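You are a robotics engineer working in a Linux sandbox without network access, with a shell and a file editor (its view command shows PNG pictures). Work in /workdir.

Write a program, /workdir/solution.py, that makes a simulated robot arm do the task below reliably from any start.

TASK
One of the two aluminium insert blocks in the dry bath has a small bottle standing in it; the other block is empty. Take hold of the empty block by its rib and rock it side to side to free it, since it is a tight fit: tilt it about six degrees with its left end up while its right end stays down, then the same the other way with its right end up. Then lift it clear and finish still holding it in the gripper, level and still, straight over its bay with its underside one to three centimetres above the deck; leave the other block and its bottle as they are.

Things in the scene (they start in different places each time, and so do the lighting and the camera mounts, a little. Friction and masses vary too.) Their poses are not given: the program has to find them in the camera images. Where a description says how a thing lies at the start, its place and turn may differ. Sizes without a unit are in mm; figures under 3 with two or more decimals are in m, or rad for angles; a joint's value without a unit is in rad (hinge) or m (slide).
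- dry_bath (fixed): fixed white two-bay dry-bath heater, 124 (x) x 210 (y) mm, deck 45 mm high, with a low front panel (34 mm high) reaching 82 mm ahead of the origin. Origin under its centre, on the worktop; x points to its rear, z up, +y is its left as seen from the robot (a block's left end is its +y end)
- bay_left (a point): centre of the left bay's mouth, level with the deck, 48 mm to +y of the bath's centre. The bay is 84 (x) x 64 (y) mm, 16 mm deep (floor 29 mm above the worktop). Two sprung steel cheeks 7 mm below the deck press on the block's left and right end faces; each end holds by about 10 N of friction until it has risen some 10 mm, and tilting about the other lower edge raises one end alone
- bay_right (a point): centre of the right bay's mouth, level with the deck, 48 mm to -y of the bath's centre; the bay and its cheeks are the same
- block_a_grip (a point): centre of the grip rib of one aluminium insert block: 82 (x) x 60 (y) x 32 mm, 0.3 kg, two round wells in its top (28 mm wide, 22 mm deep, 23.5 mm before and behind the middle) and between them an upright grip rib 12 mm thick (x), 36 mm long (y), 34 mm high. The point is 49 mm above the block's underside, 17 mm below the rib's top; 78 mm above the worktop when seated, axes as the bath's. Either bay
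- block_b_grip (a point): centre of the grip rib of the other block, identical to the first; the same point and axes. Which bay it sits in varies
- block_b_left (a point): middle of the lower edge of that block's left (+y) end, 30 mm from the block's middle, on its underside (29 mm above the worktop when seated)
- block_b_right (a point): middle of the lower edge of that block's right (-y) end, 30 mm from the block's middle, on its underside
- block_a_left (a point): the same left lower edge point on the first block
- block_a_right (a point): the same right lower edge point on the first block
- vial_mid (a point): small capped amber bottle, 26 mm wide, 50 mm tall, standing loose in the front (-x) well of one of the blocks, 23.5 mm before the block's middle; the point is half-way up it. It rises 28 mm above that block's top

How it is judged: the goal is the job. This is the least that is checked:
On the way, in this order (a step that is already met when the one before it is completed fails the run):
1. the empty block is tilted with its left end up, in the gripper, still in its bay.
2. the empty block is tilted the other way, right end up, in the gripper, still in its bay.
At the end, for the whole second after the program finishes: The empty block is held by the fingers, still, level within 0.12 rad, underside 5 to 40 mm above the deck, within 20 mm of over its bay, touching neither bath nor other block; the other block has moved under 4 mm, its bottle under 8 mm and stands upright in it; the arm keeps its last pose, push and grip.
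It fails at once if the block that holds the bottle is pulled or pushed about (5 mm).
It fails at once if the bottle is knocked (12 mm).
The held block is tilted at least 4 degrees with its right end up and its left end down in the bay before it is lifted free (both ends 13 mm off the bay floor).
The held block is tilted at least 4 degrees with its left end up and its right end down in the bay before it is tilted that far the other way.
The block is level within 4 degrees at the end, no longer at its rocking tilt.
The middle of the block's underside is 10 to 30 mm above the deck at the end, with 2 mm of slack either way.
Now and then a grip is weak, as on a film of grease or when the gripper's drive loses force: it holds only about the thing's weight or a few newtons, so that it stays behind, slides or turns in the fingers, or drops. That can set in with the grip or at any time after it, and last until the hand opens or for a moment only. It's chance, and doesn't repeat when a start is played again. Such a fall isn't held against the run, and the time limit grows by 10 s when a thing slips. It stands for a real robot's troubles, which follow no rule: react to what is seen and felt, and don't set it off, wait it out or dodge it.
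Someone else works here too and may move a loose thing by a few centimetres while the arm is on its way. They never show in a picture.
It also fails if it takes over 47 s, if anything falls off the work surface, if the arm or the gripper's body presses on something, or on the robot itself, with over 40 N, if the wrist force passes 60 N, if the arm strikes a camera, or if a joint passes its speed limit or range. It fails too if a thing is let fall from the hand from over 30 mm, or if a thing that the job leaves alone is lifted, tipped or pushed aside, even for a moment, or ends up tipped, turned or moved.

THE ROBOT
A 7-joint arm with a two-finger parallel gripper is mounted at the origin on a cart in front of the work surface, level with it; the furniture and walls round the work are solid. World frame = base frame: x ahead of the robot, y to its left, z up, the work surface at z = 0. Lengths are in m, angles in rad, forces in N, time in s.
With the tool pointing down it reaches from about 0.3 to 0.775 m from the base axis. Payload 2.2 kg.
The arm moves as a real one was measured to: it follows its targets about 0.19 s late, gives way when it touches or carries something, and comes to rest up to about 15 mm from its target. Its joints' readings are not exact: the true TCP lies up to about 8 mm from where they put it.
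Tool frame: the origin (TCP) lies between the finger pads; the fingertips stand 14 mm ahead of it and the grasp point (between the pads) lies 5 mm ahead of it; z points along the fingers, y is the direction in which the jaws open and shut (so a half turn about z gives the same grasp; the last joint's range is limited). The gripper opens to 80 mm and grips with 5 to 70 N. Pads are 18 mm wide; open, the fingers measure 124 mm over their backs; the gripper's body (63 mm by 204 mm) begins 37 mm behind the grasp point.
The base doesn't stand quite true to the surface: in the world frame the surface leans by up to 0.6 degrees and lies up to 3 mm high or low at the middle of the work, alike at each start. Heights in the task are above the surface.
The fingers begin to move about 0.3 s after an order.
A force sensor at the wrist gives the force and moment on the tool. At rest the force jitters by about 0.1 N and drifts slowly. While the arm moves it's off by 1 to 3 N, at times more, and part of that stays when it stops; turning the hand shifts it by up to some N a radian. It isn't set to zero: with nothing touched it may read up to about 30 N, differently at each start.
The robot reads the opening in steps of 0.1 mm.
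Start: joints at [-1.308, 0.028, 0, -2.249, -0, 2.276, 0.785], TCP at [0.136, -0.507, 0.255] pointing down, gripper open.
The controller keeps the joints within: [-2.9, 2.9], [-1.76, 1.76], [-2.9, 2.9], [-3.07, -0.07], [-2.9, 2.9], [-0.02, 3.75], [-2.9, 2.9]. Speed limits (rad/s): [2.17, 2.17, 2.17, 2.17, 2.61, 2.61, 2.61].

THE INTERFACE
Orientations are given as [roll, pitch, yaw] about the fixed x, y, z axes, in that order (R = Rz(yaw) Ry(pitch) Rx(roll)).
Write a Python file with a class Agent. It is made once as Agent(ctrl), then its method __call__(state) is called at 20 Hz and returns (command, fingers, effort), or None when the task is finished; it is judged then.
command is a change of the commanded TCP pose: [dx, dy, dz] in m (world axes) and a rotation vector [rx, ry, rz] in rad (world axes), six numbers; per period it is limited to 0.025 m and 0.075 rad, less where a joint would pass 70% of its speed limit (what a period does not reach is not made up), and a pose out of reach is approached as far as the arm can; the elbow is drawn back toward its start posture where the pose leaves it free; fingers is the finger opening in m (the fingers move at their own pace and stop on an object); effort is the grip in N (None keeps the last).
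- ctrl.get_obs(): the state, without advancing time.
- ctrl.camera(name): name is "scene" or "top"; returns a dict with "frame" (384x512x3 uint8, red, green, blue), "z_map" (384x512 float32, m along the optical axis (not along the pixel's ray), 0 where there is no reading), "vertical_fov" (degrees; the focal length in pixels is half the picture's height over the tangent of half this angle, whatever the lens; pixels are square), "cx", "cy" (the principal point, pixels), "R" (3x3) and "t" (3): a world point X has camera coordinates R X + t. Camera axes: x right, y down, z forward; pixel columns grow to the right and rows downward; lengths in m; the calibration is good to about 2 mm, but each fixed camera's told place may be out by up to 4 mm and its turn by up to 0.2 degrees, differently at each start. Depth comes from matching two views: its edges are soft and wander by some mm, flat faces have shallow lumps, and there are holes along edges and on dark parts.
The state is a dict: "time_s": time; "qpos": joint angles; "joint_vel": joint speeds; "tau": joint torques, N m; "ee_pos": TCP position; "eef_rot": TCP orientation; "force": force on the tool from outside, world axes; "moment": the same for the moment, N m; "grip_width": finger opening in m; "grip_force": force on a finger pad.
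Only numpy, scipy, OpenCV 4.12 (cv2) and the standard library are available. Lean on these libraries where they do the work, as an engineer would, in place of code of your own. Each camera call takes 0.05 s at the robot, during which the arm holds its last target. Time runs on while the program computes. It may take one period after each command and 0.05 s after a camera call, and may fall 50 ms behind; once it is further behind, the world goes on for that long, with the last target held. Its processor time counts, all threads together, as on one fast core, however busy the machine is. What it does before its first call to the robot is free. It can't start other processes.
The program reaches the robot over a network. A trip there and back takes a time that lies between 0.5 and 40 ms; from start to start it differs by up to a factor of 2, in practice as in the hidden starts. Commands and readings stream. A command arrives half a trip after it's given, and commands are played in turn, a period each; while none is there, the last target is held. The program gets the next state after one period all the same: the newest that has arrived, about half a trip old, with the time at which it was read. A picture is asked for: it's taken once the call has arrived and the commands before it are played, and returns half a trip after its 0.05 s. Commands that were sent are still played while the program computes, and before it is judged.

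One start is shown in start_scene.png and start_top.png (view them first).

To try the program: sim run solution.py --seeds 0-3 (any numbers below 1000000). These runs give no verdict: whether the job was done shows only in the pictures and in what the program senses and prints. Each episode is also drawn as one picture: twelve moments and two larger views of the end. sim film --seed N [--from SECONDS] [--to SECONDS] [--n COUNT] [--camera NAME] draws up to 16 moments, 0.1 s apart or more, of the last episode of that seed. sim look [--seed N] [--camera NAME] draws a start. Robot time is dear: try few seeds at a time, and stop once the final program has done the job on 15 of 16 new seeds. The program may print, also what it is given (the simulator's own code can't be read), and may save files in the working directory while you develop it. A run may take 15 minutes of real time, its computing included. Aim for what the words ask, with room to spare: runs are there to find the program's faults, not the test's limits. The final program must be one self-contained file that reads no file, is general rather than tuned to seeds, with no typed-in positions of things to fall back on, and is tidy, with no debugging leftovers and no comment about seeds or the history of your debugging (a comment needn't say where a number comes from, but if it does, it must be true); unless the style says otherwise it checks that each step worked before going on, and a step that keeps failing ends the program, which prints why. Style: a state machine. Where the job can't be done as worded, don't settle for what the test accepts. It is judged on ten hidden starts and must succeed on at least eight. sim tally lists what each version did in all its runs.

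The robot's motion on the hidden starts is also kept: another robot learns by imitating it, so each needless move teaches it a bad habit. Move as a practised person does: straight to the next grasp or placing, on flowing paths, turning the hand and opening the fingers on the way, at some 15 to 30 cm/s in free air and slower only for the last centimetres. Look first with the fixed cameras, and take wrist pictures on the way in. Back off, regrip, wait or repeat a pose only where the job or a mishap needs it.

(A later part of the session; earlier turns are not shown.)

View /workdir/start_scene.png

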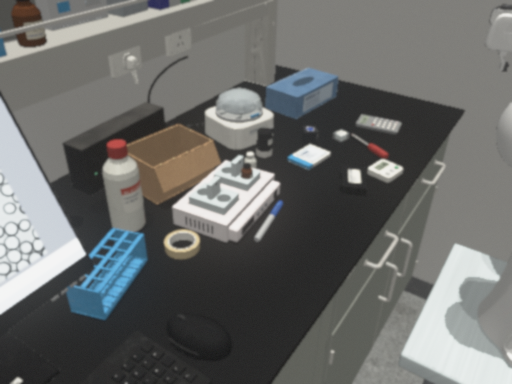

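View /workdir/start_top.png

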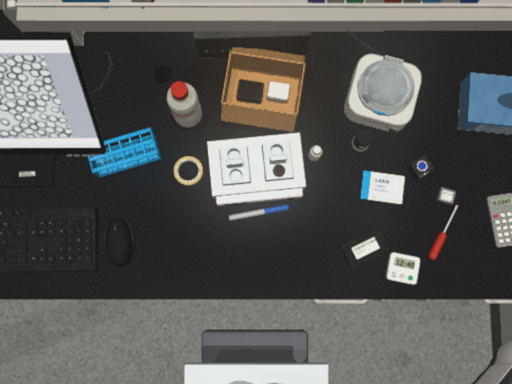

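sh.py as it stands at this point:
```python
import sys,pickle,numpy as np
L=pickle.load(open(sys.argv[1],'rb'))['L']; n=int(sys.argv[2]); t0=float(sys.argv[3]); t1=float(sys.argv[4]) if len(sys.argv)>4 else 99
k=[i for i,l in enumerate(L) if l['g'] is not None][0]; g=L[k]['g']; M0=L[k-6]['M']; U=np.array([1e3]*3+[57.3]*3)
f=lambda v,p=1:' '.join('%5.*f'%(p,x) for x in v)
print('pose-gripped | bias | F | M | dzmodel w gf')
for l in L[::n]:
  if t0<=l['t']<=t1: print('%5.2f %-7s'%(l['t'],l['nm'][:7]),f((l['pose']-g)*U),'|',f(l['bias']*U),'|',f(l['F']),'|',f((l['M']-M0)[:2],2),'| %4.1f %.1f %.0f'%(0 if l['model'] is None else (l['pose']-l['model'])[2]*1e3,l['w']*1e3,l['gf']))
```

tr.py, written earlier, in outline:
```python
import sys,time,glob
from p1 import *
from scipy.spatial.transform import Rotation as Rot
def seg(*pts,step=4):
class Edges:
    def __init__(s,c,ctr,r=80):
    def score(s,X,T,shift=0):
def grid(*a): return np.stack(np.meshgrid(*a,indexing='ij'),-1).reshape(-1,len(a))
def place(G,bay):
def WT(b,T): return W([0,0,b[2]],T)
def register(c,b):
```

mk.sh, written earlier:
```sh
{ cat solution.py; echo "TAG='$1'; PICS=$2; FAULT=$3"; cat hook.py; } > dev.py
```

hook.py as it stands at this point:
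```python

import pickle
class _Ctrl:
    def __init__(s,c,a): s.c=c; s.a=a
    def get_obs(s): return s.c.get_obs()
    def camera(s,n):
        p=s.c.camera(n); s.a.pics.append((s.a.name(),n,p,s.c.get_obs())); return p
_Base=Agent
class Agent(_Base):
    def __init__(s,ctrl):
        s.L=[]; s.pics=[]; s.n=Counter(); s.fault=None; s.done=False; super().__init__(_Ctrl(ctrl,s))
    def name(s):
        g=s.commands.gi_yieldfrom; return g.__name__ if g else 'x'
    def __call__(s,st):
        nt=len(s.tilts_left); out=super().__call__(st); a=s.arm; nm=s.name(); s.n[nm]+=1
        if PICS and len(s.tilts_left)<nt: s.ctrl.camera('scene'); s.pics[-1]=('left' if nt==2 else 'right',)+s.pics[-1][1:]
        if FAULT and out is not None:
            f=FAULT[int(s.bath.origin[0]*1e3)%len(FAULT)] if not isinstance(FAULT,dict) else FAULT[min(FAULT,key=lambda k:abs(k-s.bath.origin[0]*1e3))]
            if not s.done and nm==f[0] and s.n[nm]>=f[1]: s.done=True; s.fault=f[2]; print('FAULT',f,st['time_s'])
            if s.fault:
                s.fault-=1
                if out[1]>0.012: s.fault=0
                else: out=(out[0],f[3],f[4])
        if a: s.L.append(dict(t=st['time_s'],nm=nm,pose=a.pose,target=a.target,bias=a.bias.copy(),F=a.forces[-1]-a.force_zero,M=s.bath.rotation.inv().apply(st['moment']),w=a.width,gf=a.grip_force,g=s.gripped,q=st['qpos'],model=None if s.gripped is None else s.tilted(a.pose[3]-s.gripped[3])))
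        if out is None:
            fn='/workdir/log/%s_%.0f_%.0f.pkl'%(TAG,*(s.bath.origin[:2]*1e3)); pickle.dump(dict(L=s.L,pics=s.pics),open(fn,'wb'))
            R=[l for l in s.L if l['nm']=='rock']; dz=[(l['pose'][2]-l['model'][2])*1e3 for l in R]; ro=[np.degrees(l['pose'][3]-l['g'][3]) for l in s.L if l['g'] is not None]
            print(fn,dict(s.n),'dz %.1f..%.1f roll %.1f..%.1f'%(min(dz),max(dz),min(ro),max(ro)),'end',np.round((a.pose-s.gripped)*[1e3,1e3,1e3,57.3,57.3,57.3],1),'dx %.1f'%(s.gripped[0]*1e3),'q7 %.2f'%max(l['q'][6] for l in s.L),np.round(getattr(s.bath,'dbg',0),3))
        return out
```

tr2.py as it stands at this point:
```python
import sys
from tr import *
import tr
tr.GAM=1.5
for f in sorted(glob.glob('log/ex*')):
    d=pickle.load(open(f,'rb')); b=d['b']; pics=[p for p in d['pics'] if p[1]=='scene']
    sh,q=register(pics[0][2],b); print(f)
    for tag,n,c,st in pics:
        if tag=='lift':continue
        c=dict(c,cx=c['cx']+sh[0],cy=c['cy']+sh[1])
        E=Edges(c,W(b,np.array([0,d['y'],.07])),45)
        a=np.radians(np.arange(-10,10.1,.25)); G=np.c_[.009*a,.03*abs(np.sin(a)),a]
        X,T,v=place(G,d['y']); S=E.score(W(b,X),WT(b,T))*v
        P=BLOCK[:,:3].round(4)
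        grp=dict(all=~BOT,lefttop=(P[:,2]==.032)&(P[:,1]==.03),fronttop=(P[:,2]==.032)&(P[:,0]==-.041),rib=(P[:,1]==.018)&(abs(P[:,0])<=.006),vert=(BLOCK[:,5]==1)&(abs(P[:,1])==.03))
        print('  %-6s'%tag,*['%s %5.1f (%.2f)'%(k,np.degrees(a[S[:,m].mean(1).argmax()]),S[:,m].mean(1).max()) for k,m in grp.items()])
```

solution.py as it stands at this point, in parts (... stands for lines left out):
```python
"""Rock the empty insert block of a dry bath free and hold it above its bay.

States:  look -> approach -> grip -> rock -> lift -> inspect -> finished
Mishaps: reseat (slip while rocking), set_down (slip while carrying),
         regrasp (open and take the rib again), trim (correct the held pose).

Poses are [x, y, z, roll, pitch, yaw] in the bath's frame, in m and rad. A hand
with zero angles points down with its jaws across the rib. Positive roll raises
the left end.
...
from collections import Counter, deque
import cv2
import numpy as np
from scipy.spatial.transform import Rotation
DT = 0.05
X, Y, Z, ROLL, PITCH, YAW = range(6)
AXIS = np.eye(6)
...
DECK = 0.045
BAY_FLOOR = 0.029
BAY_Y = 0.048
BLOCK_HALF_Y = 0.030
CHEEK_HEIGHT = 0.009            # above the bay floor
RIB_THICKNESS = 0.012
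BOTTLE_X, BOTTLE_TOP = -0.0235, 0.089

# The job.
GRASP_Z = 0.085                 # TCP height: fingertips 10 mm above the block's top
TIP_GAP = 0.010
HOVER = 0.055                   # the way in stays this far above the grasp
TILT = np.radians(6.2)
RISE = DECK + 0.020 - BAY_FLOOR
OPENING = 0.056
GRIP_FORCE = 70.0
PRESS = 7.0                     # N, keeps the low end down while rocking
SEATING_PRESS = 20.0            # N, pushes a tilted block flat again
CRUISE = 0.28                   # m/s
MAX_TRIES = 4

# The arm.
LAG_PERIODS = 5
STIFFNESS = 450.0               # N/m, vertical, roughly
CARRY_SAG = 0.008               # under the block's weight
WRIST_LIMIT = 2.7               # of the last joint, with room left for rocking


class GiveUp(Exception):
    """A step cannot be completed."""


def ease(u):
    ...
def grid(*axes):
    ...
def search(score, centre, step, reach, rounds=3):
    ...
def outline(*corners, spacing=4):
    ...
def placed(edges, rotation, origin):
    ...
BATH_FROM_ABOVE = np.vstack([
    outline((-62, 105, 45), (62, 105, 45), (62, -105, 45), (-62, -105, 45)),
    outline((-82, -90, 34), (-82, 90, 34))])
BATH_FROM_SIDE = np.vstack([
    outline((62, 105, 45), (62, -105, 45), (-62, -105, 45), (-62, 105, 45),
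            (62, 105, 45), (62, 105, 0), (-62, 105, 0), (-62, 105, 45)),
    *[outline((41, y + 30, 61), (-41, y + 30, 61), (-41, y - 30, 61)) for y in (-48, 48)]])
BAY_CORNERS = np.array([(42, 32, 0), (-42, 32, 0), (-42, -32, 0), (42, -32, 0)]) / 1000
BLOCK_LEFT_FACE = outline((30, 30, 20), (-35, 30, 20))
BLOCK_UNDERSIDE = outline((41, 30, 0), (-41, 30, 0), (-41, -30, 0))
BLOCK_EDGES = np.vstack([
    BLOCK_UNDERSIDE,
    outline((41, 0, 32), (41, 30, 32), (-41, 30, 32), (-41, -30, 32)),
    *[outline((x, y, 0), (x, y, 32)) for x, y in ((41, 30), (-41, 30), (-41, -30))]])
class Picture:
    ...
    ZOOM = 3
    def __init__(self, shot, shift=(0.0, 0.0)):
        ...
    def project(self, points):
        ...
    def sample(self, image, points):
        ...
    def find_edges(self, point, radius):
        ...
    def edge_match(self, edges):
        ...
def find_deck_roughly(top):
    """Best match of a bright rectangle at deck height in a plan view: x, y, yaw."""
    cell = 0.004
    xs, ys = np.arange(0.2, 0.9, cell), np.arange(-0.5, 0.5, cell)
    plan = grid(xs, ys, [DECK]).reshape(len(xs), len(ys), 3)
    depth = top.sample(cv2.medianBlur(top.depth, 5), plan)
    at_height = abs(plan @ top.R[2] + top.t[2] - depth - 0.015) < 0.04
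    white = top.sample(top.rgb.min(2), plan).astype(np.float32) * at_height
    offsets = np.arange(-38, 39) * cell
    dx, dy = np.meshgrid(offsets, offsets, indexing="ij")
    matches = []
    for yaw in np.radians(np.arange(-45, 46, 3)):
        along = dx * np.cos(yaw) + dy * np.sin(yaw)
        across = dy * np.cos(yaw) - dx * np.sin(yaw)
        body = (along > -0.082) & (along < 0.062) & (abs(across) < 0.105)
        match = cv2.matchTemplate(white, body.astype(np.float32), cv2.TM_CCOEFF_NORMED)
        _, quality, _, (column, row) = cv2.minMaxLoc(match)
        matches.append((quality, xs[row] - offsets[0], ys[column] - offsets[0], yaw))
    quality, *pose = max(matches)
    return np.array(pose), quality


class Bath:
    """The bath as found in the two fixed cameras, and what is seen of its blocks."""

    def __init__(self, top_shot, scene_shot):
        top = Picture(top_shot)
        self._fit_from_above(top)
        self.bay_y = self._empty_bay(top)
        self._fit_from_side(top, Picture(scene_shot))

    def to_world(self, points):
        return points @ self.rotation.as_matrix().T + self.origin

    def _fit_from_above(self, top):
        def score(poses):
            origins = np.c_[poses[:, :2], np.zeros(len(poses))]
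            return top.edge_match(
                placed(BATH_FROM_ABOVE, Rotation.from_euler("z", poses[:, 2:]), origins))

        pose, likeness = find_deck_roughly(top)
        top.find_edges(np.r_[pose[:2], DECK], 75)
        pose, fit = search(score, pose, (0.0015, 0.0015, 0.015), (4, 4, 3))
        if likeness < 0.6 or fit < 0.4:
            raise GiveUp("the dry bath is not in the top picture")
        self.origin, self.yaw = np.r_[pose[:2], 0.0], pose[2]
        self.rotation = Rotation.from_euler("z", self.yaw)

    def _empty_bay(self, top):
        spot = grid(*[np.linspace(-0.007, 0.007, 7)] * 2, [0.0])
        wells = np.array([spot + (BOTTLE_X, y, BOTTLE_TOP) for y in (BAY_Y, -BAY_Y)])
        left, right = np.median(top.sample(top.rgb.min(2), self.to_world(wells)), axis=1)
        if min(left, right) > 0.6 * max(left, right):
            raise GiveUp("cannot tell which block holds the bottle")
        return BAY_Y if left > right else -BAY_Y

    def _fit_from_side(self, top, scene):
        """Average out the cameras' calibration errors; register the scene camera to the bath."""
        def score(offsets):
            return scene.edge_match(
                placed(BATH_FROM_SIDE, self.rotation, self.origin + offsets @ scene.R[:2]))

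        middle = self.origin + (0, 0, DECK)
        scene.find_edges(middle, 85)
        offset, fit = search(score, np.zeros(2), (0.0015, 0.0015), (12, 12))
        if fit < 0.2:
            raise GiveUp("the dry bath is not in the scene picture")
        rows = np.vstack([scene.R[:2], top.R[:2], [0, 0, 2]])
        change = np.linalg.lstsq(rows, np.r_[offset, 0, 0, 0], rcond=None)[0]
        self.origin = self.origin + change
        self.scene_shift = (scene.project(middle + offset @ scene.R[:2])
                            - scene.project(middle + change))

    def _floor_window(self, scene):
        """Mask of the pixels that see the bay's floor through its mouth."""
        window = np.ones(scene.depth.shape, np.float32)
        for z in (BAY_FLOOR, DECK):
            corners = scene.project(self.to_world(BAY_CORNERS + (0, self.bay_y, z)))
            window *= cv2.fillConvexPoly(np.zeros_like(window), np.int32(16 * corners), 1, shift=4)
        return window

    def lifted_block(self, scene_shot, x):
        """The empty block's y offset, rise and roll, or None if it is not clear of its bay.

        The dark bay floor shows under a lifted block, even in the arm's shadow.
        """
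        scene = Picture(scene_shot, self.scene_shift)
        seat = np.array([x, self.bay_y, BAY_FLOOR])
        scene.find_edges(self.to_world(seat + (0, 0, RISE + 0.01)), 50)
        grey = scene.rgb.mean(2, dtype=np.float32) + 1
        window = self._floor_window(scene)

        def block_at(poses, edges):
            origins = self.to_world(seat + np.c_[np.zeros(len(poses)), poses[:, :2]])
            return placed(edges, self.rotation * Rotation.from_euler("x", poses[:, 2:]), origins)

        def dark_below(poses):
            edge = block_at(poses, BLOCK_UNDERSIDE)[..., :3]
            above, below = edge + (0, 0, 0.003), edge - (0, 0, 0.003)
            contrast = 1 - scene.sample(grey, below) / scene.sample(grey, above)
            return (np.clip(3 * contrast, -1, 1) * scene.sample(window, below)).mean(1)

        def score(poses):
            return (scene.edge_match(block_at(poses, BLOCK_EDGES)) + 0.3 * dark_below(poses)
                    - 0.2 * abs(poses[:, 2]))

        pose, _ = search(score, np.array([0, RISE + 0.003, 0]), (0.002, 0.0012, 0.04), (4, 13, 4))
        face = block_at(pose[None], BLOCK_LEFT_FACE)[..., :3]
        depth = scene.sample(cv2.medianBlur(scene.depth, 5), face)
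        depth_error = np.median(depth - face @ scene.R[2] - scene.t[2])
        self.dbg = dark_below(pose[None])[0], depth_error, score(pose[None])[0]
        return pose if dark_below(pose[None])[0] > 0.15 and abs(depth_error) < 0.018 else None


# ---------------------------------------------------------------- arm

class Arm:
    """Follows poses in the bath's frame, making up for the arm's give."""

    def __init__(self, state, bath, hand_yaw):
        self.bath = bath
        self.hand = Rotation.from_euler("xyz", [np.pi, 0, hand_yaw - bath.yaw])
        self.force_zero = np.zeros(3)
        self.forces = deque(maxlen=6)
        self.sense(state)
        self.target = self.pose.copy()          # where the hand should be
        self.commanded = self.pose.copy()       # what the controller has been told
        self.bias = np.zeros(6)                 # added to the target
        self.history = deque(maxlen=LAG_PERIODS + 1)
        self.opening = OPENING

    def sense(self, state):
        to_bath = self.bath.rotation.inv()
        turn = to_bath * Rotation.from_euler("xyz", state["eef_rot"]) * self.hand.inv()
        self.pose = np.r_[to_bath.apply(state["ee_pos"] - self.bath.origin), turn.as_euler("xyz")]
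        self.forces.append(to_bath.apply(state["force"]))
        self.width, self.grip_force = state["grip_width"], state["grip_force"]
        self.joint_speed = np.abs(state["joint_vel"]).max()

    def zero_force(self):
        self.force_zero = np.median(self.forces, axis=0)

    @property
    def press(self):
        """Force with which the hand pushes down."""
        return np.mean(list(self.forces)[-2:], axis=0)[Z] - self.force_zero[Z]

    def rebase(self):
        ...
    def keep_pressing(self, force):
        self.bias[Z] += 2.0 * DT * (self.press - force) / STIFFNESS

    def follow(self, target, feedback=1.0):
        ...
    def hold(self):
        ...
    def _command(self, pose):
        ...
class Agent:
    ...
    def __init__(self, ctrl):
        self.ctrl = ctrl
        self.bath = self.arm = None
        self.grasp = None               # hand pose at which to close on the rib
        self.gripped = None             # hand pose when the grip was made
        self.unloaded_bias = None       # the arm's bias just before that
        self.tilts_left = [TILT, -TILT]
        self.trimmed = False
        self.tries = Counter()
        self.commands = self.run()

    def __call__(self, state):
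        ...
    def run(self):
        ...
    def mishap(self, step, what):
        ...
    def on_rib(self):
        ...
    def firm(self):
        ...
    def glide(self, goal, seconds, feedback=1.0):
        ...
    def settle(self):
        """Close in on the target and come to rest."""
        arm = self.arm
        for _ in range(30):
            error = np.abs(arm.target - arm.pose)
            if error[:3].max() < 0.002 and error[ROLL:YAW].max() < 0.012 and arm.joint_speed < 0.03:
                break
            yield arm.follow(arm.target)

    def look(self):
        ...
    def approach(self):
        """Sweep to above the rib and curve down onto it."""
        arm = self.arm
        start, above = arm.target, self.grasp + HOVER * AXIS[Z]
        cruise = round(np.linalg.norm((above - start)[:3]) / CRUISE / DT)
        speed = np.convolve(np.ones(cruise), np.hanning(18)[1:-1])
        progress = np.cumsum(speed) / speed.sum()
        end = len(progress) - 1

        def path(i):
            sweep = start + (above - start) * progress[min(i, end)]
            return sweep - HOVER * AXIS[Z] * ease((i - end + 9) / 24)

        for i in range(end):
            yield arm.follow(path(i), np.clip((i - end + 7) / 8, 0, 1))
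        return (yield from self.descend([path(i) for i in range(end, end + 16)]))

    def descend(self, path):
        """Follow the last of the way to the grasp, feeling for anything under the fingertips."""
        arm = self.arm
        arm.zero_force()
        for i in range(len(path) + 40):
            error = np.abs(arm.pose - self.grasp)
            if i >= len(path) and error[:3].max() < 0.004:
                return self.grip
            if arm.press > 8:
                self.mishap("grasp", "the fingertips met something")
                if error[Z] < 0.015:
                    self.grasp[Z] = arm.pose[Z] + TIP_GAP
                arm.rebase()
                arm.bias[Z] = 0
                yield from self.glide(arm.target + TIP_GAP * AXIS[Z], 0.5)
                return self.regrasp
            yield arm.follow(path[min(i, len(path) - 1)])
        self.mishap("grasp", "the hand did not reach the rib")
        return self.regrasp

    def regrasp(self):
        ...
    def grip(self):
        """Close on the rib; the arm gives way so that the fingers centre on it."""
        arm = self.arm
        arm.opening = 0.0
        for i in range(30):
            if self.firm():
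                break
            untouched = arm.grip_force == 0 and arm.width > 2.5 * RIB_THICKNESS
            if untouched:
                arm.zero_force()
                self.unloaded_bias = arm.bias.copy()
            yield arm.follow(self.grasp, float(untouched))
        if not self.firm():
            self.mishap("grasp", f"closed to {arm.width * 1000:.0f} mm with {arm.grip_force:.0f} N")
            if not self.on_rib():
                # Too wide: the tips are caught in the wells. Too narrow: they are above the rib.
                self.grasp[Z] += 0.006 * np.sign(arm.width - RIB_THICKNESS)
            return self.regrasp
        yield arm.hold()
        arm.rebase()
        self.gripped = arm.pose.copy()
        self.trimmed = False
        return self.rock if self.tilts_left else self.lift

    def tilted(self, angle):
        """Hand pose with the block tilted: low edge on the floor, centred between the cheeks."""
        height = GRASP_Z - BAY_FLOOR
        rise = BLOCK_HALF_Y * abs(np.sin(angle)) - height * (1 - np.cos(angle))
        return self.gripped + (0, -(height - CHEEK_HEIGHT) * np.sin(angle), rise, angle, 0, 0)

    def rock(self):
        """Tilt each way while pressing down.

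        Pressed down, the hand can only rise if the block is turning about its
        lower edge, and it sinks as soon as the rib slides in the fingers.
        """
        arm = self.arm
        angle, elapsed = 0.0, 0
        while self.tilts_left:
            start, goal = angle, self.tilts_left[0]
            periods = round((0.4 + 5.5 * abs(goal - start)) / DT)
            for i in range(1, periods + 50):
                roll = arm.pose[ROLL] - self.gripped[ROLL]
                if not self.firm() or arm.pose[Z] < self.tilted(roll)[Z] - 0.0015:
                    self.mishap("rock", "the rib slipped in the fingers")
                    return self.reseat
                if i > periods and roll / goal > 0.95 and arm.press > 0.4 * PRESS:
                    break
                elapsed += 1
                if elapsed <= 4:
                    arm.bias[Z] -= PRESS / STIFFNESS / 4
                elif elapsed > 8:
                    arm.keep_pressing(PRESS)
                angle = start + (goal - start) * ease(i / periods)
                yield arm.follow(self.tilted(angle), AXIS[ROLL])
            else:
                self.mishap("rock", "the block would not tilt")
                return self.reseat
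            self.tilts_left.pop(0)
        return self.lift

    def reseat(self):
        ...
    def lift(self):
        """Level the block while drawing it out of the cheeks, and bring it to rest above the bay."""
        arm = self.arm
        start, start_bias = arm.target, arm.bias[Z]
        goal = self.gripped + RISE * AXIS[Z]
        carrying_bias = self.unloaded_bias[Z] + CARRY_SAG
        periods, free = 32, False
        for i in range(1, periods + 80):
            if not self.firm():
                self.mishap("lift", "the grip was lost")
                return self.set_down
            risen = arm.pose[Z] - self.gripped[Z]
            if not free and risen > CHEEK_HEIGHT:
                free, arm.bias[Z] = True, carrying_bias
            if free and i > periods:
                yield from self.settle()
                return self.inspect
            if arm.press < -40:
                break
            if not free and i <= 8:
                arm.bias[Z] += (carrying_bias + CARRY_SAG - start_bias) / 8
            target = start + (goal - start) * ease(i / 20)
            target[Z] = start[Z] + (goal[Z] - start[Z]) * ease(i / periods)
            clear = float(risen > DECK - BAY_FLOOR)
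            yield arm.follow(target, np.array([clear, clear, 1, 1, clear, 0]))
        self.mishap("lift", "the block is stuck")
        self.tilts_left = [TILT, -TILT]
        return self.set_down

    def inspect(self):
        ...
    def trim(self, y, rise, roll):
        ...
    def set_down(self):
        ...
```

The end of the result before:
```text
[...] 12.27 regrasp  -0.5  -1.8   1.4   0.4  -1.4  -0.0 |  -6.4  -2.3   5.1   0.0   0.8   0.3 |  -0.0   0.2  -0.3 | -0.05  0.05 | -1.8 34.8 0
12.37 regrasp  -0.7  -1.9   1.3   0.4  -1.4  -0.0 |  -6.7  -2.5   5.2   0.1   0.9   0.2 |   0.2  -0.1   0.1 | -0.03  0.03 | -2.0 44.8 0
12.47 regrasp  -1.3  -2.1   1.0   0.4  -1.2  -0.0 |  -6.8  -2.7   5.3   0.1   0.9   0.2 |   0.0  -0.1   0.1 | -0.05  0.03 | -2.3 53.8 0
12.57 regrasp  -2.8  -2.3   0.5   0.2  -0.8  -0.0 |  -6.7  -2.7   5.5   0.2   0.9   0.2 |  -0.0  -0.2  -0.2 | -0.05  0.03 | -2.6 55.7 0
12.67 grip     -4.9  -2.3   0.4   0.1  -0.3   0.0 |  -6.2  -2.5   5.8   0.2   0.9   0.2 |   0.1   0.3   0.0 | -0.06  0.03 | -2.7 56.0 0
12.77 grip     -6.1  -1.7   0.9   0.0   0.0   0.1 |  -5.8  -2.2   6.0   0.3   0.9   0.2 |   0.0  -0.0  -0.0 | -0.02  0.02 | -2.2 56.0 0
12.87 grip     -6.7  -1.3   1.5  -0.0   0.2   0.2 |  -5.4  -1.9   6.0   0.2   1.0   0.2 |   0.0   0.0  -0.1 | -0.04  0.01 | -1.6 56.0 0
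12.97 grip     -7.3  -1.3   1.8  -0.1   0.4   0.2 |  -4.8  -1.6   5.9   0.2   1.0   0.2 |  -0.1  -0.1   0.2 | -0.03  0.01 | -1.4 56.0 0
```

```bash
cd /workdir; cat > tq.py <<'E'
import sys,pickle,numpy as np
for f in sys.argv[1:]:
    L=pickle.load(open(f,'rb'))['L']; k=[i for i,l in enumerate(L) if l['g'] is not None][0]; M0=np.median([l['M'] for l in L[k-9:k-4]],0)
    R=[l for l in L if l['nm']=='rock'][:60]; print(f)
    print(' '.join('%.1f:%.2f'%(np.degrees(l['pose'][3]-l['g'][3]),(l['M']-M0)[0]-.22*l['F'][1]) for l in R))
E
python tq.py log/a_4* log/a_541*
python - <<'E'
s=open('solution.py').read()
def rep(a,b):
    global s
    assert s.count(a)==1,a
    s=s.replace(a,b)
rep("STIFFNESS = 450.0               # N/m, vertical, roughly","STIFFNESS = 850.0               # N/m, roughly")
rep("PRESS = 7.0 ","PRESS = 8.0 ")
rep("OPENING = 0.056","OPENING = 0.052")
rep('''    @property
    def press(self):
        """Force with which the hand pushes down."""
        return np.mean(list(self.forces)[-2:], axis=0)[Z] - self.force_zero[Z]
''','''    @property
    def force(self):
        return np.mean(list(self.forces)[-2:], axis=0) - self.force_zero

    @property
    def press(self):
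        """Force with which the hand pushes down."""
        return self.force[Z]
''')
rep('''        self.bias[Z] += 2.0 * DT * (self.press - force) / STIFFNESS
''','''        """Work towards pushing down with this force, and not across the rib."""
        self.bias[Z] += 3.0 * DT * (self.press - force) / STIFFNESS
        self.bias[X] += 2.0 * DT * self.force[X] / STIFFNESS
''')
rep('''            if arm.press > 8:
                self.mishap("grasp", "the fingertips met something")
''','''            if error[Z] < 0.015 and error[:2].max() < 0.005:
                arm.opening = 0.0       # the fingers start late, about when the hand arrives
            if arm.press > 8:
                self.mishap("grasp", "the fingertips met something")
                arm.opening = OPENING
''')
rep('''        self.trimmed = False
        return self.rock if self.tilts_left else self.lift
''','''        self.grasp[X] = arm.pose[X]
        self.trimmed = False
        return self.press_home if self.tilts_left else self.lift

    def press_home(self):
        """Press down: closing on the rib can leave the block a little off the floor."""
        arm = self.arm
        for i in range(40):
            if not self.firm() or arm.pose[Z] < self.gripped[Z] - 0.004:
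                break
            if i > 6 and arm.press > 0.8 * PRESS:
                self.gripped = arm.pose.copy()
                arm.rebase()
                return self.rock
            if i < 2:
                arm.bias[Z] -= 0.5 * PRESS / STIFFNESS
            arm.keep_pressing(PRESS)
            yield arm.follow(arm.target, 0)
        self.mishap("rock", "the grip does not hold")
        return self.reseat
''')
rep("angle, elapsed = 0.0, 0","angle = 0.0")
rep('''                elapsed += 1
                if elapsed <= 4:
                    arm.bias[Z] -= PRESS / STIFFNESS / 4
                elif elapsed > 8:
                    arm.keep_pressing(PRESS)
''','''                arm.keep_pressing(PRESS)
''')
rep('''            if not free and i <= 8:
                arm.bias[Z] += (carrying_bias + CARRY_SAG - start_bias) / 8''','''            if not free and i <= 5:
                arm.bias[Z] += (carrying_bias + 0.5 * CARRY_SAG - start_bias) / 5''')
rep("CARRY_SAG = 0.008","CARRY_SAG = 0.010")
rep("clear = float(risen > DECK - BAY_FLOOR)","clear = 0.5 * (risen > DECK - BAY_FLOOR)")
rep('''        arm = self.arm
        for _ in range(30):
            error = np.abs(arm.target - arm.pose)
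            if error[:3].max() < 0.002 and error[ROLL:YAW].max() < 0.012 and arm.joint_speed < 0.03:
                break
            yield arm.follow(arm.target)
''','''        arm, calm = self.arm, 0
        for _ in range(30):
            error = np.abs(arm.target - arm.pose)
            arrived = error[:3].max() < 0.0025 and error[ROLL:YAW].max() < 0.015
            calm = calm + 1 if arrived and arm.joint_speed < 0.03 else 0
            if calm == 3:
                break
            yield arm.hold() if arrived else arm.follow(arm.target, 0.6)
''')
rep("approach -> grip -> rock","approach -> grip -> press_home -> rock")
open('solution.py','w').write(s)
E
sh mk.sh b True None; sim run dev.py --seeds 0-4; python sh.py log/b_544* 2 4
```

```text
log/a_462_108.pkl
0.0:0.05 -0.0:0.04 -0.0:0.07 -0.1:0.08 -0.1:0.15 -0.2:0.20 -0.2:0.15 -0.1:0.13 0.1:0.01 0.4:-0.15 0.7:-0.39 1.1:-0.56 1.5:-0.63 2.0:-0.67 2.6:-0.66 3.2:-0.47 3.9:-0.56 4.5:-0.50 5.0:-0.42 5.4:-0.50 5.8:-0.55 6.0:-0.45 6.2:-0.51 6.3:-0.53 6.3:-0.52 6.3:-0.49 6.3:-0.53 6.3:-0.51 6.3:-0.52 6.3:-0.49 6.2:-0.45 6.1:-0.41 6.0:-0.30 5.8:-0.19 5.4:-0.23 5.0:-0.12 4.4:-0.20 3.8:-0.23 3.1:0.04 2.3:0.07 1.5:-0.05 0.8:0.00 -0.0:0.16 -0.8:0.31 -1.5:0.40 -2.2:0.26 -2.8:0.35 -3.4:0.40 -3.9:0.39 -4.4:0.32 -4.8:0.29 -5.1:0.29 -5.4:0.37 -5.6:0.35 -5.8:0.37
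log/a_488_-6.pkl
0.0:0.07 -0.0:0.07 -0.1:0.09 -0.1:0.13 -0.2:0.18 -0.2:0.17 -0.2:0.17 -0.1:0.12 0.1:0.02 0.4:-0.14 0.7:-0.38 1.1:-0.47 1.6:-0.56 2.1:-0.48 2.7:-0.44 3.4:-0.54 4.0:-0.38 4.6:-0.46 5.1:-0.50 5.4:-0.54 5.7:-0.42 6.0:-0.45 6.2:-0.55 6.3:-0.56 6.3:-0.57 6.3:-0.56 6.3:-0.58 6.3:-0.56 6.3:-0.54 6.3:-0.52 6.3:-0.49 6.2:-0.44 6.0:-0.38 5.8:-0.26 5.4:-0.16 4.8:-0.11 4.2:0.00 3.4:-0.14 2.6:-0.18 1.8:-0.05 1.0:0.02 0.2:0.19 -0.6:0.38 -1.3:0.51 -1.9:0.46 -2.6:0.55 -3.2:0.47 -3.7:0.54 -4.2:0.52 -4.6:0.54 -5.0:0.47 -5.3:0.52 -5.6:0.46 -5.8:0.60
log/a_541_15.pkl
0.0:0.02 -0.0:0.05 -0.1:0.07 -0.1:0.14 -0.1:0.15 -0.1:0.10 -0.1:0.09 0.0:0.02 0.2:-0.07 0.5:-0.26 0.8:-0.42 1.1:-0.56 1.5:-0.55 1.9:-0.48 2.4:-0.36 3.0:-0.55 3.6:-0.40 4.2:-0.32 4.7:-0.39 5.1:-0.29 5.5:-0.27 5.8:-0.34 5.9:-0.33 6.2:-0.46 6.2:-0.45 6.2:-0.45 6.2:-0.45 6.2:-0.46 6.2:-0.46 6.2:-0.42 6.2:-0.41 6.2:-0.35 6.1:-0.34 6.0:-0.26 5.8:-0.15 5.6:-0.08 5.2:-0.01 4.6:-0.16 3.9:-0.14 3.1:-0.11 2.2:-0.25 1.3:-0.12 0.5:0.07 -0.3:0.32 -1.1:0.52 -1.8:0.46 -2.4:0.35 -3.0:0.45 -3.6:0.47 -4.2:0.45 -4.7:0.50 -5.1:0.34 -5.4:0.36 -5.7:0.38
seed 0: ran (11.55 s, 0.3 s of it while the program computed)
  peaks (forces smoothed over 0.04 s; joint_speed as a share of its limit): {'wrist_N': 12.61, 'joint_speed': 0.38}
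  printed:
    Holding the block 20 mm above the deck, 0.3 degrees from level
    /workdir/log/b_540_-41.pkl {'approach': 78, 'grip': 13, 'press_home': 7, 'rock': 55, 'lift': 39, 'inspect': 1, 'x': 1} dz -0.6..1.3 roll -6.3..6.3 end [ 0.5  0.8 36.9  0.1 -0.4 -0. ] dx 3.6 q7 2.83 [ 0.518 -0.002  0.582]
seed 1: ran (12.55 s, 0.21 s of it while the program computed)
  peaks (forces smoothed over 0.04 s; joint_speed as a share of its limit): {'wrist_N': 11.89, 'joint_speed': 0.35}
  printed:
    Holding the block 19 mm above the deck, 0.0 degrees from level
    /workdir/log/b_532_89.pkl {'approach': 84, 'grip': 13, 'press_home': 7, 'rock': 54, 'lift': 56, 'inspect': 1, 'x': 1} dz -0.7..0.2 roll -6.2..6.3 end [-1.4  0.4 36.8  0.1 -0.2  0. ] dx 2.7 q7 2.58 [0.552 0.006 0.537]
seed 2: ran (11.56 s, 0.27 s of it while the program computed)
  peaks (forces smoothed over 0.04 s; joint_speed as a share of its limit): {'wrist_N': 12.3, 'joint_speed': 0.38}
  printed:
    Holding the block 22 mm above the deck, 1.0 degrees from level
    /workdir/log/b_545_-11.pkl {'approach': 80, 'grip': 13, 'press_home': 7, 'rock': 55, 'lift': 38, 'inspect': 1, 'x': 1} dz -0.5..1.3 roll -6.4..6.3 end [ 0.6  0.9 37.7  0.1 -0.6  0. ] dx 2.7 q7 2.83 [ 0.546 -0.     0.632]
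seed 3: ran (12.48 s, 0.18 s of it while the program computed)
  peaks (forces smoothed over 0.04 s; joint_speed as a share of its limit): {'wrist_N': 12.16, 'joint_speed': 0.32}
  printed:
    Holding the block 21 mm above the deck, 0.5 degrees from level
    /workdir/log/b_575_-19.pkl {'approach': 80, 'grip': 13, 'press_home': 7, 'rock': 54, 'lift': 59, 'inspect': 1, 'x': 1} dz -0.5..0.1 roll -6.2..6.3 end [-1.6  0.3 37.3  0.  -0.2  0. ] dx 1.2 q7 2.56 [ 0.524 -0.006  0.507]
seed 4: ran (11.54 s, 0.2 s of it while the program computed)
  peaks (forces smoothed over 0.04 s; joint_speed as a share of its limit): {'wrist_N': 12.13, 'joint_speed': 0.23}
  printed:
    Holding the block 20 mm above the deck, 0.0 degrees from level
    /workdir/log/b_544_4.pkl {'approach': 81, 'grip': 13, 'press_home': 7, 'rock': 55, 'lift': 38, 'inspect': 1, 'x': 1} dz -0.6..1.4 roll -6.4..6.3 end [ 0.6  1.6 37.5  0.2 -0.3  0.3] dx 5.4 q7 0.79 [0.513 0.001 0.554]
seed 0 drawn, picture: /workdir/pics/film_22_0.png
seed 1 drawn, picture: /workdir/pics/film_22_1.png
seed 2 drawn, picture: /workdir/pics/film_22_2.png
seed 3 drawn, picture: /workdir/pics/film_22_3.png
seed 4 drawn, picture: /workdir/pics/film_22_4.png
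5 run
pose-gripped | bias | F | M | dzmodel w gf
 4.00 approac  -5.9  -1.2  16.9  -0.1   1.2   0.1 |   4.4   0.1  -2.2  -0.5   0.0   0.7 |  -1.4  -1.8  -1.1 | -0.00 -0.00 |  0.0 52.1 0
 4.10 approac  -5.6   0.2  10.3   0.1   0.9   0.2 |   4.6  -0.1  -2.8  -0.5  -0.1   0.7 |  -1.1  -0.9  -1.5 | -0.00  0.01 |  0.0 52.1 0
 4.20 approac  -5.6  -0.1   4.1   0.1   0.9   0.2 |   4.7  -0.3  -3.1  -0.4  -0.2   0.7 |  -1.0  -1.3  -1.0 | -0.02  0.01 |  0.0 52.1 0
 4.30 grip     -5.7  -1.4  -0.4  -0.1   0.9   0.1 |   4.9  -0.2  -2.8  -0.3  -0.2   0.6 |   0.2   0.0  -0.5 | -0.03  0.02 |  0.0 52.1 0
 4.40 grip     -5.2  -2.4  -2.1  -0.2   0.8   0.1 |   5.0   0.3  -2.2  -0.2  -0.3   0.6 |  -0.0   0.0   0.3 | -0.03  0.01 |  0.0 50.3 0
 4.50 grip     -4.2  -2.2  -1.8  -0.3   0.7   0.1 |   4.8   0.8  -1.6  -0.1  -0.4   0.6 |   0.1   0.1   0.5 | -0.01  0.01 |  0.0 41.9 0
 4.60 grip     -3.3  -1.2  -1.2  -0.3   0.5   0.2 |   4.4   1.0  -1.2   0.1  -0.4   0.6 |   0.0   0.3   0.1 |  0.00  0.00 |  0.0 32.2 0
 4.70 grip     -3.3   0.0  -1.1  -0.2   0.5   0.2 |   4.4   1.0  -1.2   0.1  -0.4   0.6 |   0.2   0.2   0.3 | -0.01  0.03 |  0.0 22.2 0
 4.80 grip     -0.3  -0.1   0.1  -0.0   0.0   0.1 |   4.4   1.0  -1.2   0.1  -0.4   0.6 |   4.0   1.3  -0.4 |  0.33 -0.74 |  0.0 12.3 6
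 4.90 press_h   0.0   0.0   0.0   0.0   0.0   0.0 |  -0.6   0.4  -7.0   0.3   0.1   0.6 |   1.2   0.1   1.5 | -0.04 -0.21 |  0.0 11.6 69
 5.00 press_h   0.0   0.0  -0.2  -0.1   0.0  -0.0 |  -0.4   0.4 -13.9   0.3   0.1   0.6 |   0.9   0.4   1.9 |  0.02 -0.17 | -0.3 11.6 69
 5.10 press_h   0.1   0.1  -0.7  -0.1  -0.0  -0.0 |  -0.2   0.4 -15.4   0.3   0.1   0.6 |   0.3   0.6   6.5 | -0.04  0.16 | -0.7 11.6 69
 5.20 press_h   0.3   0.1  -0.9  -0.2  -0.1  -0.1 |  -0.3   0.4 -15.2   0.3   0.1   0.6 |  -1.1  -0.4  10.1 | -0.14  0.66 | -1.0 11.6 70
 5.30 rock      0.4   0.2  -1.0  -0.3  -0.1  -0.1 |  -1.0   0.2 -13.3   0.6   0.2   0.7 |  -2.0  -0.7  11.9 | -0.20  0.96 | -0.1 11.6 70
 5.40 rock      0.5   0.2  -1.0  -0.2  -0.1  -0.1 |  -1.5   0.2 -11.8   0.6   0.2   0.7 |  -2.0  -0.8  11.8 | -0.23  0.98 | -0.1 11.6 70
 5.50 rock      0.5   0.2  -1.0  -0.2  -0.0  -0.1 |  -1.9   0.2 -10.7   0.5   0.2   0.7 |  -1.1  -0.7  10.6 | -0.25  0.77 | -0.1 11.6 70
 5.60 rock      0.5   0.1  -0.9   0.0   0.1  -0.1 |  -2.1   0.2 -10.0   0.5   0.2   0.7 |  -0.6  -0.1   9.3 | -0.28  0.61 | -0.2 11.6 70
 5.70 rock      0.6   0.1  -0.9   0.4   0.2  -0.0 |  -2.2   0.2  -9.7   0.5   0.2   0.7 |  -0.7  -0.9   8.4 | -0.54  0.61 | -0.3 11.6 70
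 5.80 rock      0.8  -0.2  -0.9   0.9   0.4  -0.0 |  -2.6   0.2  -9.4   0.6   0.2   0.7 |  -2.8  -0.9  10.3 | -0.75  1.01 | -0.5 11.6 70
 5.90 rock      0.8  -0.8  -0.6   1.7   0.6   0.0 |  -3.4   0.2  -8.8   0.7   0.2   0.7 |  -3.4  -1.6   9.7 | -0.91  0.96 | -0.6 11.6 69
 6.00 rock      0.7  -1.8  -0.0   2.8   0.6   0.0 |  -4.1   0.2  -8.2   0.9   0.2   0.7 |  -2.9  -1.7   9.5 | -0.87  0.91 | -0.6 11.6 69
 6.10 rock      0.7  -3.0   0.7   4.1   0.6   0.0 |  -4.7   0.2  -7.9   1.1   0.2   0.7 |  -2.5  -0.7   9.0 | -0.76  0.79 | -0.5 11.6 69
 6.20 rock      0.6  -4.0   1.2   5.1   0.6   0.0 |  -5.2   0.2  -7.7   1.2   0.2   0.7 |  -1.9  -0.3   8.8 | -0.65  0.72 | -0.4 11.6 69
 6.30 rock      0.5  -4.6   1.5   5.7   0.5   0.1 |  -5.7   0.2  -7.5   1.2   0.2   0.7 |  -1.6  -0.9   8.4 | -0.67  0.63 | -0.4 11.6 69
 6.46 rock      0.5  -4.7   1.7   6.0   0.5   0.1 |  -5.9   0.2  -7.5   1.1   0.2   0.7 |  -0.9  -1.8   7.9 | -0.89  0.48 | -0.4 11.6 69
 6.56 rock      0.5  -4.7   1.7   6.1   0.5   0.1 |  -6.0   0.2  -7.5   1.1   0.2   0.7 |  -0.5  -1.9   7.8 | -0.95  0.42 | -0.4 11.6 69
 6.66 rock      0.5  -4.7   1.7   6.1   0.5   0.1 |  -6.1   0.2  -7.6   1.1   0.2   0.7 |  -0.5  -1.9   7.8 | -0.98  0.42 | -0.4 11.6 69
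 6.76 rock      0.5  -4.7   1.6   6.1   0.5   0.1 |  -6.3   0.2  -7.6   1.0   0.2   0.7 |  -0.7  -1.3   8.1 | -0.82  0.48 | -0.4 11.6 69
 6.86 rock      0.4  -4.7   1.6   5.9   0.4   0.1 |  -6.5   0.2  -7.5   0.8   0.2   0.7 |  -0.9  -1.4   8.7 | -0.77  0.53 | -0.3 11.6 70
 6.96 rock      0.3  -4.4   1.6   5.6   0.3   0.3 |  -6.6   0.2  -7.2   0.6   0.2   0.7 |  -0.2  -1.6   9.0 | -0.68  0.50 | -0.2 11.6 70
 7.06 rock     -0.0  -3.7   1.4   4.8   0.1   0.3 |  -6.5   0.2  -7.0   0.3   0.2   0.7 |   1.2  -1.2   8.1 | -0.47  0.09 | -0.1 11.6 70
 7.16 rock     -0.3  -2.5   1.0   3.5  -0.3   0.3 |  -6.2   0.2  -7.2  -0.0   0.2   0.7 |   1.0  -1.7   7.8 | -0.54  0.19 |  0.1 11.6 70
 7.26 rock     -0.5  -1.1   0.6   2.1  -0.7   0.3 |  -6.0   0.2  -7.1  -0.3   0.2   0.7 |   1.1  -1.4   8.0 | -0.61  0.14 |  0.3 11.6 70
 7.36 rock     -0.9  -0.1   0.5   0.5  -1.0   0.3 |  -5.3   0.2  -7.9  -0.5   0.2   0.7 |   3.4  -1.1   3.1 | -0.27 -0.48 |  1.1 11.6 69
 7.46 rock     -0.9   0.9   0.4  -0.9  -1.1   0.3 |  -4.6   0.2  -9.8  -0.8   0.2   0.7 |   2.7  -0.9   4.2 | -0.04 -0.40 |  1.0 11.6 69
 7.56 rock     -0.8   2.1   0.8  -2.3  -1.1   0.3 |  -3.9   0.2 -11.1  -1.0   0.2   0.7 |   2.7  -1.0   4.1 |  0.02 -0.35 |  0.7 11.6 69
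 7.66 rock     -0.7   3.1   1.2  -3.6  -1.1   0.3 |  -3.4   0.2 -12.2  -1.2   0.2   0.7 |   2.0  -0.5   5.1 |  0.04 -0.19 |  0.5 11.6 69
 7.76 rock     -0.6   4.1   1.5  -4.6  -1.1   0.3 |  -2.9   0.2 -13.0  -1.4   0.2   0.7 |   1.7  -1.5   6.4 | -0.02 -0.03 |  0.3 11.6 69
 7.86 rock     -0.4   4.8   1.7  -5.4  -1.0   0.3 |  -2.6   0.2 -13.7  -1.5   0.2   0.7 |   1.3  -0.7   6.2 |  0.08  0.07 |  0.2 11.6 70
 7.96 rock     -0.4   5.3   1.8  -5.9  -1.0   0.3 |  -2.4   0.2 -14.0  -1.6   0.2   0.7 |   0.1  -0.8   7.8 | -0.02  0.21 |  0.1 11.6 70
 8.06 lift     -0.3   5.5   1.9  -6.2  -1.0   0.2 |  -2.4   0.2  -8.5  -1.7   0.2   0.7 |   0.1  -0.9   8.0 |  0.08  0.35 | -0.0 11.6 70
 8.22 lift     -0.3   5.6   1.9  -6.3  -0.9   0.3 |  -2.4   0.2   2.6  -1.7   0.2   0.7 |  -0.1  -0.7   7.5 |  0.12  0.33 | -0.0 11.6 70
 8.32 lift     -0.2   5.8   2.2  -6.4  -0.9   0.3 |  -2.4   0.2  13.6  -1.7   0.2   0.7 |   1.8   0.1   0.6 |  0.26 -0.17 |  0.3 11.6 69
 8.42 lift     -0.2   5.6   2.6  -6.5  -0.7   0.2 |  -2.4   0.2  13.5  -1.7   0.2   0.7 |   1.7   0.4  -4.6 |  0.48 -0.38 |  0.6 11.6 69
 8.52 lift     -0.1   5.5   2.8  -6.6  -0.6   0.2 |  -2.4   0.2  13.3  -1.6   0.2   0.7 |   1.5   0.7  -5.9 |  0.54 -0.37 |  0.8 11.6 69
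 8.62 lift     -0.1   5.4   2.8  -6.6  -0.6   0.1 |  -2.4   0.2  13.5  -1.3   0.2   0.7 |   2.1   0.6  -6.7 |  0.51 -0.46 |  0.8 11.6 69
 8.72 lift      0.1   5.0   3.2  -6.1  -0.4   0.0 |  -2.4   0.2  14.0  -0.8   0.2   0.7 |   0.8   0.6  -6.9 |  0.37 -0.29 |  1.4 11.6 69
 8.82 lift      0.6   4.3   4.4  -5.0   0.1  -0.1 |  -2.4   0.2  15.0  -0.3   0.2   0.7 |   0.2   0.1  -7.7 |  0.23 -0.05 |  3.1 11.6 69
 8.92 lift      1.1   3.1   7.0  -3.5   0.5  -0.1 |  -2.4   0.2  16.2   0.1   0.2   0.7 |  -0.8   0.9  -6.2 |  0.17  0.25 |  6.3 11.6 69
 9.02 lift      2.8   1.0  13.8  -2.2   0.5  -0.1 |  -2.4   0.2   9.2   0.4   0.2   0.7 |  -1.9  -0.6  -4.1 |  0.05  0.92 | 13.7 11.6 69
 9.12 lift      3.7  -0.1  21.5  -1.1   0.3   0.0 |  -2.9   0.3   8.6   0.6   0.2   0.7 |   0.6  -1.0  -0.9 |  0.01  0.00 | 22.0 11.6 69
 9.22 lift      4.0  -0.0  26.2  -0.6   0.1   0.1 |  -3.4   0.3   7.5   0.7   0.2   0.7 |   0.5  -0.1  -1.4 | -0.01 -0.01 | 27.0 11.6 69
 9.32 lift      2.6   0.6  27.4  -0.5   0.1   0.2 |  -3.9   0.3   6.8   0.8   0.1   0.7 |   0.1   0.2  -2.2 |  0.01  0.04 | 28.2 11.6 69
 9.42 lift      1.0   1.3  27.2  -0.4   0.2   0.2 |  -4.0   0.1   7.2   0.8   0.1   0.7 |  -0.2   0.5  -2.7 |  0.03  0.06 | 28.0 11.6 69
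 9.52 lift      0.6   1.5  27.8  -0.4   0.2   0.3 |  -4.0  -0.1   8.2   0.9   0.1   0.7 |   0.3   0.0  -2.7 | -0.00  0.06 | 28.6 11.6 69
 9.62 lift      1.2   1.8  30.0  -0.3   0.0   0.3 |  -4.1  -0.3   9.3   0.9   0.1   0.7 |   0.4  -0.1  -2.5 |  0.01  0.03 | 30.9 11.6 69
 9.72 lift      2.0   2.1  33.2  -0.2  -0.3   0.3 |  -4.2  -0.4   9.7   0.9   0.1   0.7 |   0.2   0.2  -1.8 | -0.02  0.03 | 34.0 11.6 69
 9.82 lift      2.3   2.2  35.7  -0.1  -0.5   0.3 |  -4.2  -0.4   9.7   0.9   0.1   0.7 |   0.4  -0.2  -2.2 | -0.01  0.04 | 36.5 11.6 69
 9.92 lift      2.0   2.1  36.8  -0.1  -0.5   0.3 |  -4.2  -0.4   9.7   0.9   0.1   0.7 |   0.0  -0.1  -2.1 | -0.01  0.05 | 37.7 11.6 69
10.02 inspect   1.5   1.9  36.9  -0.1  -0.5   0.3 |  -4.2  -0.4   9.7   0.9   0.1   0.7 |  -0.0  -0.0  -2.5 | -0.01  0.06 | 37.8 11.6 69
```

```bash
cd /workdir; python - <<'E'
s=open('solution.py').read()
def rep(a,b):
    global s
    assert s.count(a)==1,a
    s=s.replace(a,b)
rep("WRIST_LIMIT = 2.7 ","WRIST_LIMIT = 2.62")
rep("CARRY_SAG =","SENSOR_HEIGHT = 0.22            # of the point that moments refer to, above the pads\nCARRY_SAG =")
rep('''        self.force_zero = np.zeros(3)
        self.forces = deque(maxlen=6)''','''        self.wrench_zero = np.zeros(6)
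        self.wrenches = deque(maxlen=6)''')
rep('''self.forces.append(to_bath.apply(state["force"]))''','''self.wrenches.append(to_bath.apply([state["force"], state["moment"]]).ravel())''')
rep("self.force_zero = np.median(self.forces, axis=0)","self.wrench_zero = np.median(self.wrenches, axis=0)")
rep('''    def force(self):
        return np.mean(list(self.forces)[-2:], axis=0) - self.force_zero
''','''    def wrench(self):
        return np.mean(list(self.wrenches)[-2:], axis=0) - self.wrench_zero
''')
rep('''        return self.force[Z]
''','''        return self.wrench[Z]

    @property
    def twist(self):
        """Roll moment that the pads pass on to the rib."""
        return SENSOR_HEIGHT * self.wrench[Y] - self.wrench[ROLL]
''')
rep("self.force[X]","self.wrench[X]")
rep('''        """Tilt each way while pressing down.

        Pressed down, the hand can only rise if the block is turning about its
        lower edge, and it sinks as soon as the rib slides in the fingers.
        """
''','''        """Tilt each way in turn, pressing so that the low end stays down."""
''')
rep('''    def rock(self):''','''    def follows_hand(self, roll, side):
        """Whether the block is turning with the hand towards that side (+1 or -1).

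        If it is, it pushes the pressing hand up and resists with a moment.
        """
        arm = self.arm
        sunk = arm.pose[Z] < self.tilted(roll)[Z] - 0.0017
        slack = side * roll > 0.3 * TILT and side * arm.twist < 0.1
        return self.firm() and not sunk and not slack

    def rock(self):''')
rep("if not self.firm() or arm.pose[Z] < self.tilted(roll)[Z] - 0.0015:","if not self.follows_hand(roll, np.sign(goal)):")
rep("periods, free = 32, False","periods, free = 25, False")
rep("(goal - start) * ease(i / 20)","(goal - start) * ease(i / 17)")
rep("error[:3].max() < 0.0025 and error[ROLL:YAW].max() < 0.015","np.all(error[:YAW] < (0.004, 0.004, 0.002, 0.012, 0.02))")
open('solution.py','w').write(s)
h=open('hook.py').read()
h=h.replace("F=a.forces[-1]-a.force_zero","F=(a.wrenches[-1]-a.wrench_zero)[:3],T=a.twist")
h=h.replace("        nt=len(","        if FAULT and s.done and st['grip_force']>0: st=dict(st,grip_force=70.)\n        nt=len(")
h=h.replace("print(fn,","print('Tmin %.2f'%min([9]+[l['T']*np.sign(l['pose'][3]-l['g'][3]) for l in R if abs(l['pose'][3]-l['g'][3])>.032 and (l['target'][3]-l['pose'][3])*np.sign(l['pose'][3]-l['g'][3])>0]),fn,").replace("dz=[(","dz=[0]+[(")
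open('hook.py','w').write(h)
E
cat > tr3.py <<'E'
import sys; fs=sys.argv[1:]; sys.argv=sys.argv[:1]
from tr import *
import tr, solution
tr.GAM=1.5
for f in fs:
    d=pickle.load(open(f,'rb')); B=solution.Bath(d['pics'][0][2],d['pics'][1][2]); b=np.r_[B.origin[:2],B.yaw]; pics=[p for p in d['pics'] if p[1]=='scene']
    sh,q=register(pics[0][2],b); o=f
    for tag,n,c,st in pics:
        if tag=='inspect':continue
        c=dict(c,cx=c['cx']+sh[0],cy=c['cy']+sh[1])
        E=Edges(c,W(b,np.array([0,B.bay_y,.07])),45)
        a=np.radians(np.arange(-10,10.1,.25)); G=np.c_[.009*a,.03*abs(np.sin(a)),a]
        X,T,v=place(G,B.bay_y); S=(E.score(W(b,X),WT(b,T))*v)[:,~BOT].mean(1); o+='  %s %5.1f (%.2f)'%(tag,np.degrees(a[S.argmax()]),S.max())
    print(o)
E
python tr3.py log/b_* log/a_4* log/a_541*
sh mk.sh f False "{540:('rock',8,999,0.0,5),532:('rock',42,5,0.0123,70),545:('lift',6,999,0.0123,70),575:('lift',27,999,0.0118,5)}"; sim run dev.py --seeds 0-3
```

```text
seed 0: ran (22.29 s, 0.47 s of it while the program computed)
  peaks (forces smoothed over 0.04 s; joint_speed as a share of its limit): {'wrist_N': 24.0, 'joint_speed': 0.22}
  printed:
    FAULT ('rock', 8, 999, 0.0, 5) 5.7417
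    rock: the rib slipped in the fingers; trying again
    rock: the grip does not hold; trying again
    rock: the grip does not hold; trying again
    Holding the block 20 mm above the deck, 0.5 degrees from level
    Tmin 0.14 /workdir/log/f_540_-41.pkl {'approach': 78, 'grip': 40, 'press_home': 31, 'rock': 69, 'reseat': 102, 'regrasp': 54, 'lift': 32, 'inspect': 1, 'x': 1} dz -1.4..0.2 roll -6.4..6.2 end [ 0.1  0.4 37.2 -0.1  0.2 -0. ] dx 3.3 q7 0.79 [ 0.518 -0.007  0.577]
seed 1: ran (16.96 s, 0.38 s of it while the program computed)
  peaks (forces smoothed over 0.04 s; joint_speed as a share of its limit): {'wrist_N': 27.57, 'joint_speed': 0.35}
  printed:
    FAULT ('rock', 42, 5, 0.0123, 70) 7.6333
    rock: the rib slipped in the fingers; trying again
    Holding the block 20 mm above the deck, 1.5 degrees from level
    Tmin 0.23 /workdir/log/f_532_89.pkl {'approach': 84, 'grip': 22, 'press_home': 16, 'rock': 72, 'reseat': 34, 'regrasp': 18, 'lift': 55, 'inspect': 1, 'x': 1} dz -1.0..0.2 roll -6.2..6.3 end [-3.1  0.2 38.   0.   0.4 -0. ] dx 2.4 q7 2.57 [0.532 0.006 0.518]
seed 2: ran (27.4 s, 0.5 s of it while the program computed)
  peaks (forces smoothed over 0.04 s; joint_speed as a share of its limit): {'wrist_N': 22.46, 'joint_speed': 0.25}
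  printed:
    rock: the grip does not hold; trying again
    FAULT ('lift', 6, 999, 0.0123, 70) 11.5667
    lift: the grip was lost; trying again
    lift: the block is not where the hand should hold it; trying again
    Holding the block 19 mm above the deck, 2.0 degrees from level
    Tmin 0.26 /workdir/log/f_545_-11.pkl {'approach': 80, 'grip': 46, 'press_home': 10, 'reseat': 34, 'regrasp': 65, 'rock': 55, 'lift': 110, 'set_down': 51, 'inspect': 4, 'trim': 50, 'x': 1} dz -0.6..0.4 roll -12.2..6.2 end [  1.    9.3  27.2 -12.2   0.3  -0.1] dx 2.2 q7 0.79 [ 0.574 -0.002  0.584]
seed 3: ran (21.37 s, 0.42 s of it while the program computed)
  peaks (forces smoothed over 0.04 s; joint_speed as a share of its limit): {'wrist_N': 24.86, 'joint_speed': 0.32}
  printed:
    rock: the rib slipped in the fingers; trying again
    FAULT ('lift', 27, 999, 0.0118, 5) 12.3667
    lift: the block is not where the hand should hold it; trying again
    Holding the block 22 mm above the deck, 0.0 degrees from level
    Tmin 0.30 /workdir/log/f_575_-19.pkl {'approach': 80, 'grip': 35, 'press_home': 14, 'rock': 46, 'reseat': 34, 'regrasp': 44, 'lift': 84, 'inspect': 3, 'set_down': 20, 'trim': 27, 'x': 1} dz -0.5..0.0 roll -12.1..6.7 end [  1.8   8.   31.2 -12.1  -0.6  -0. ] dx 0.3 q7 2.64 [ 0.491 -0.009  0.454]
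seed 0 drawn, picture: /workdir/pics/film_26_0.png
seed 1 drawn, picture: /workdir/pics/film_26_1.png
seed 2 drawn, picture: /workdir/pics/film_26_2.png
seed 3 drawn, picture: /workdir/pics/film_26_3.png
4 run
Traceback (most recent call last):
  File "/workdir/tr3.py", line 6, in <module>
    d=pickle.load(open(f,'rb')); B=solution.Bath(d['pics'][0][2],d['pics'][1][2]); b=np.r_[B.origin[:2],B.yaw]; pics=[p for p in d['pics'] if p[1]=='scene']
                                                 ~^^^^^^^^
KeyError: 'pics'
```

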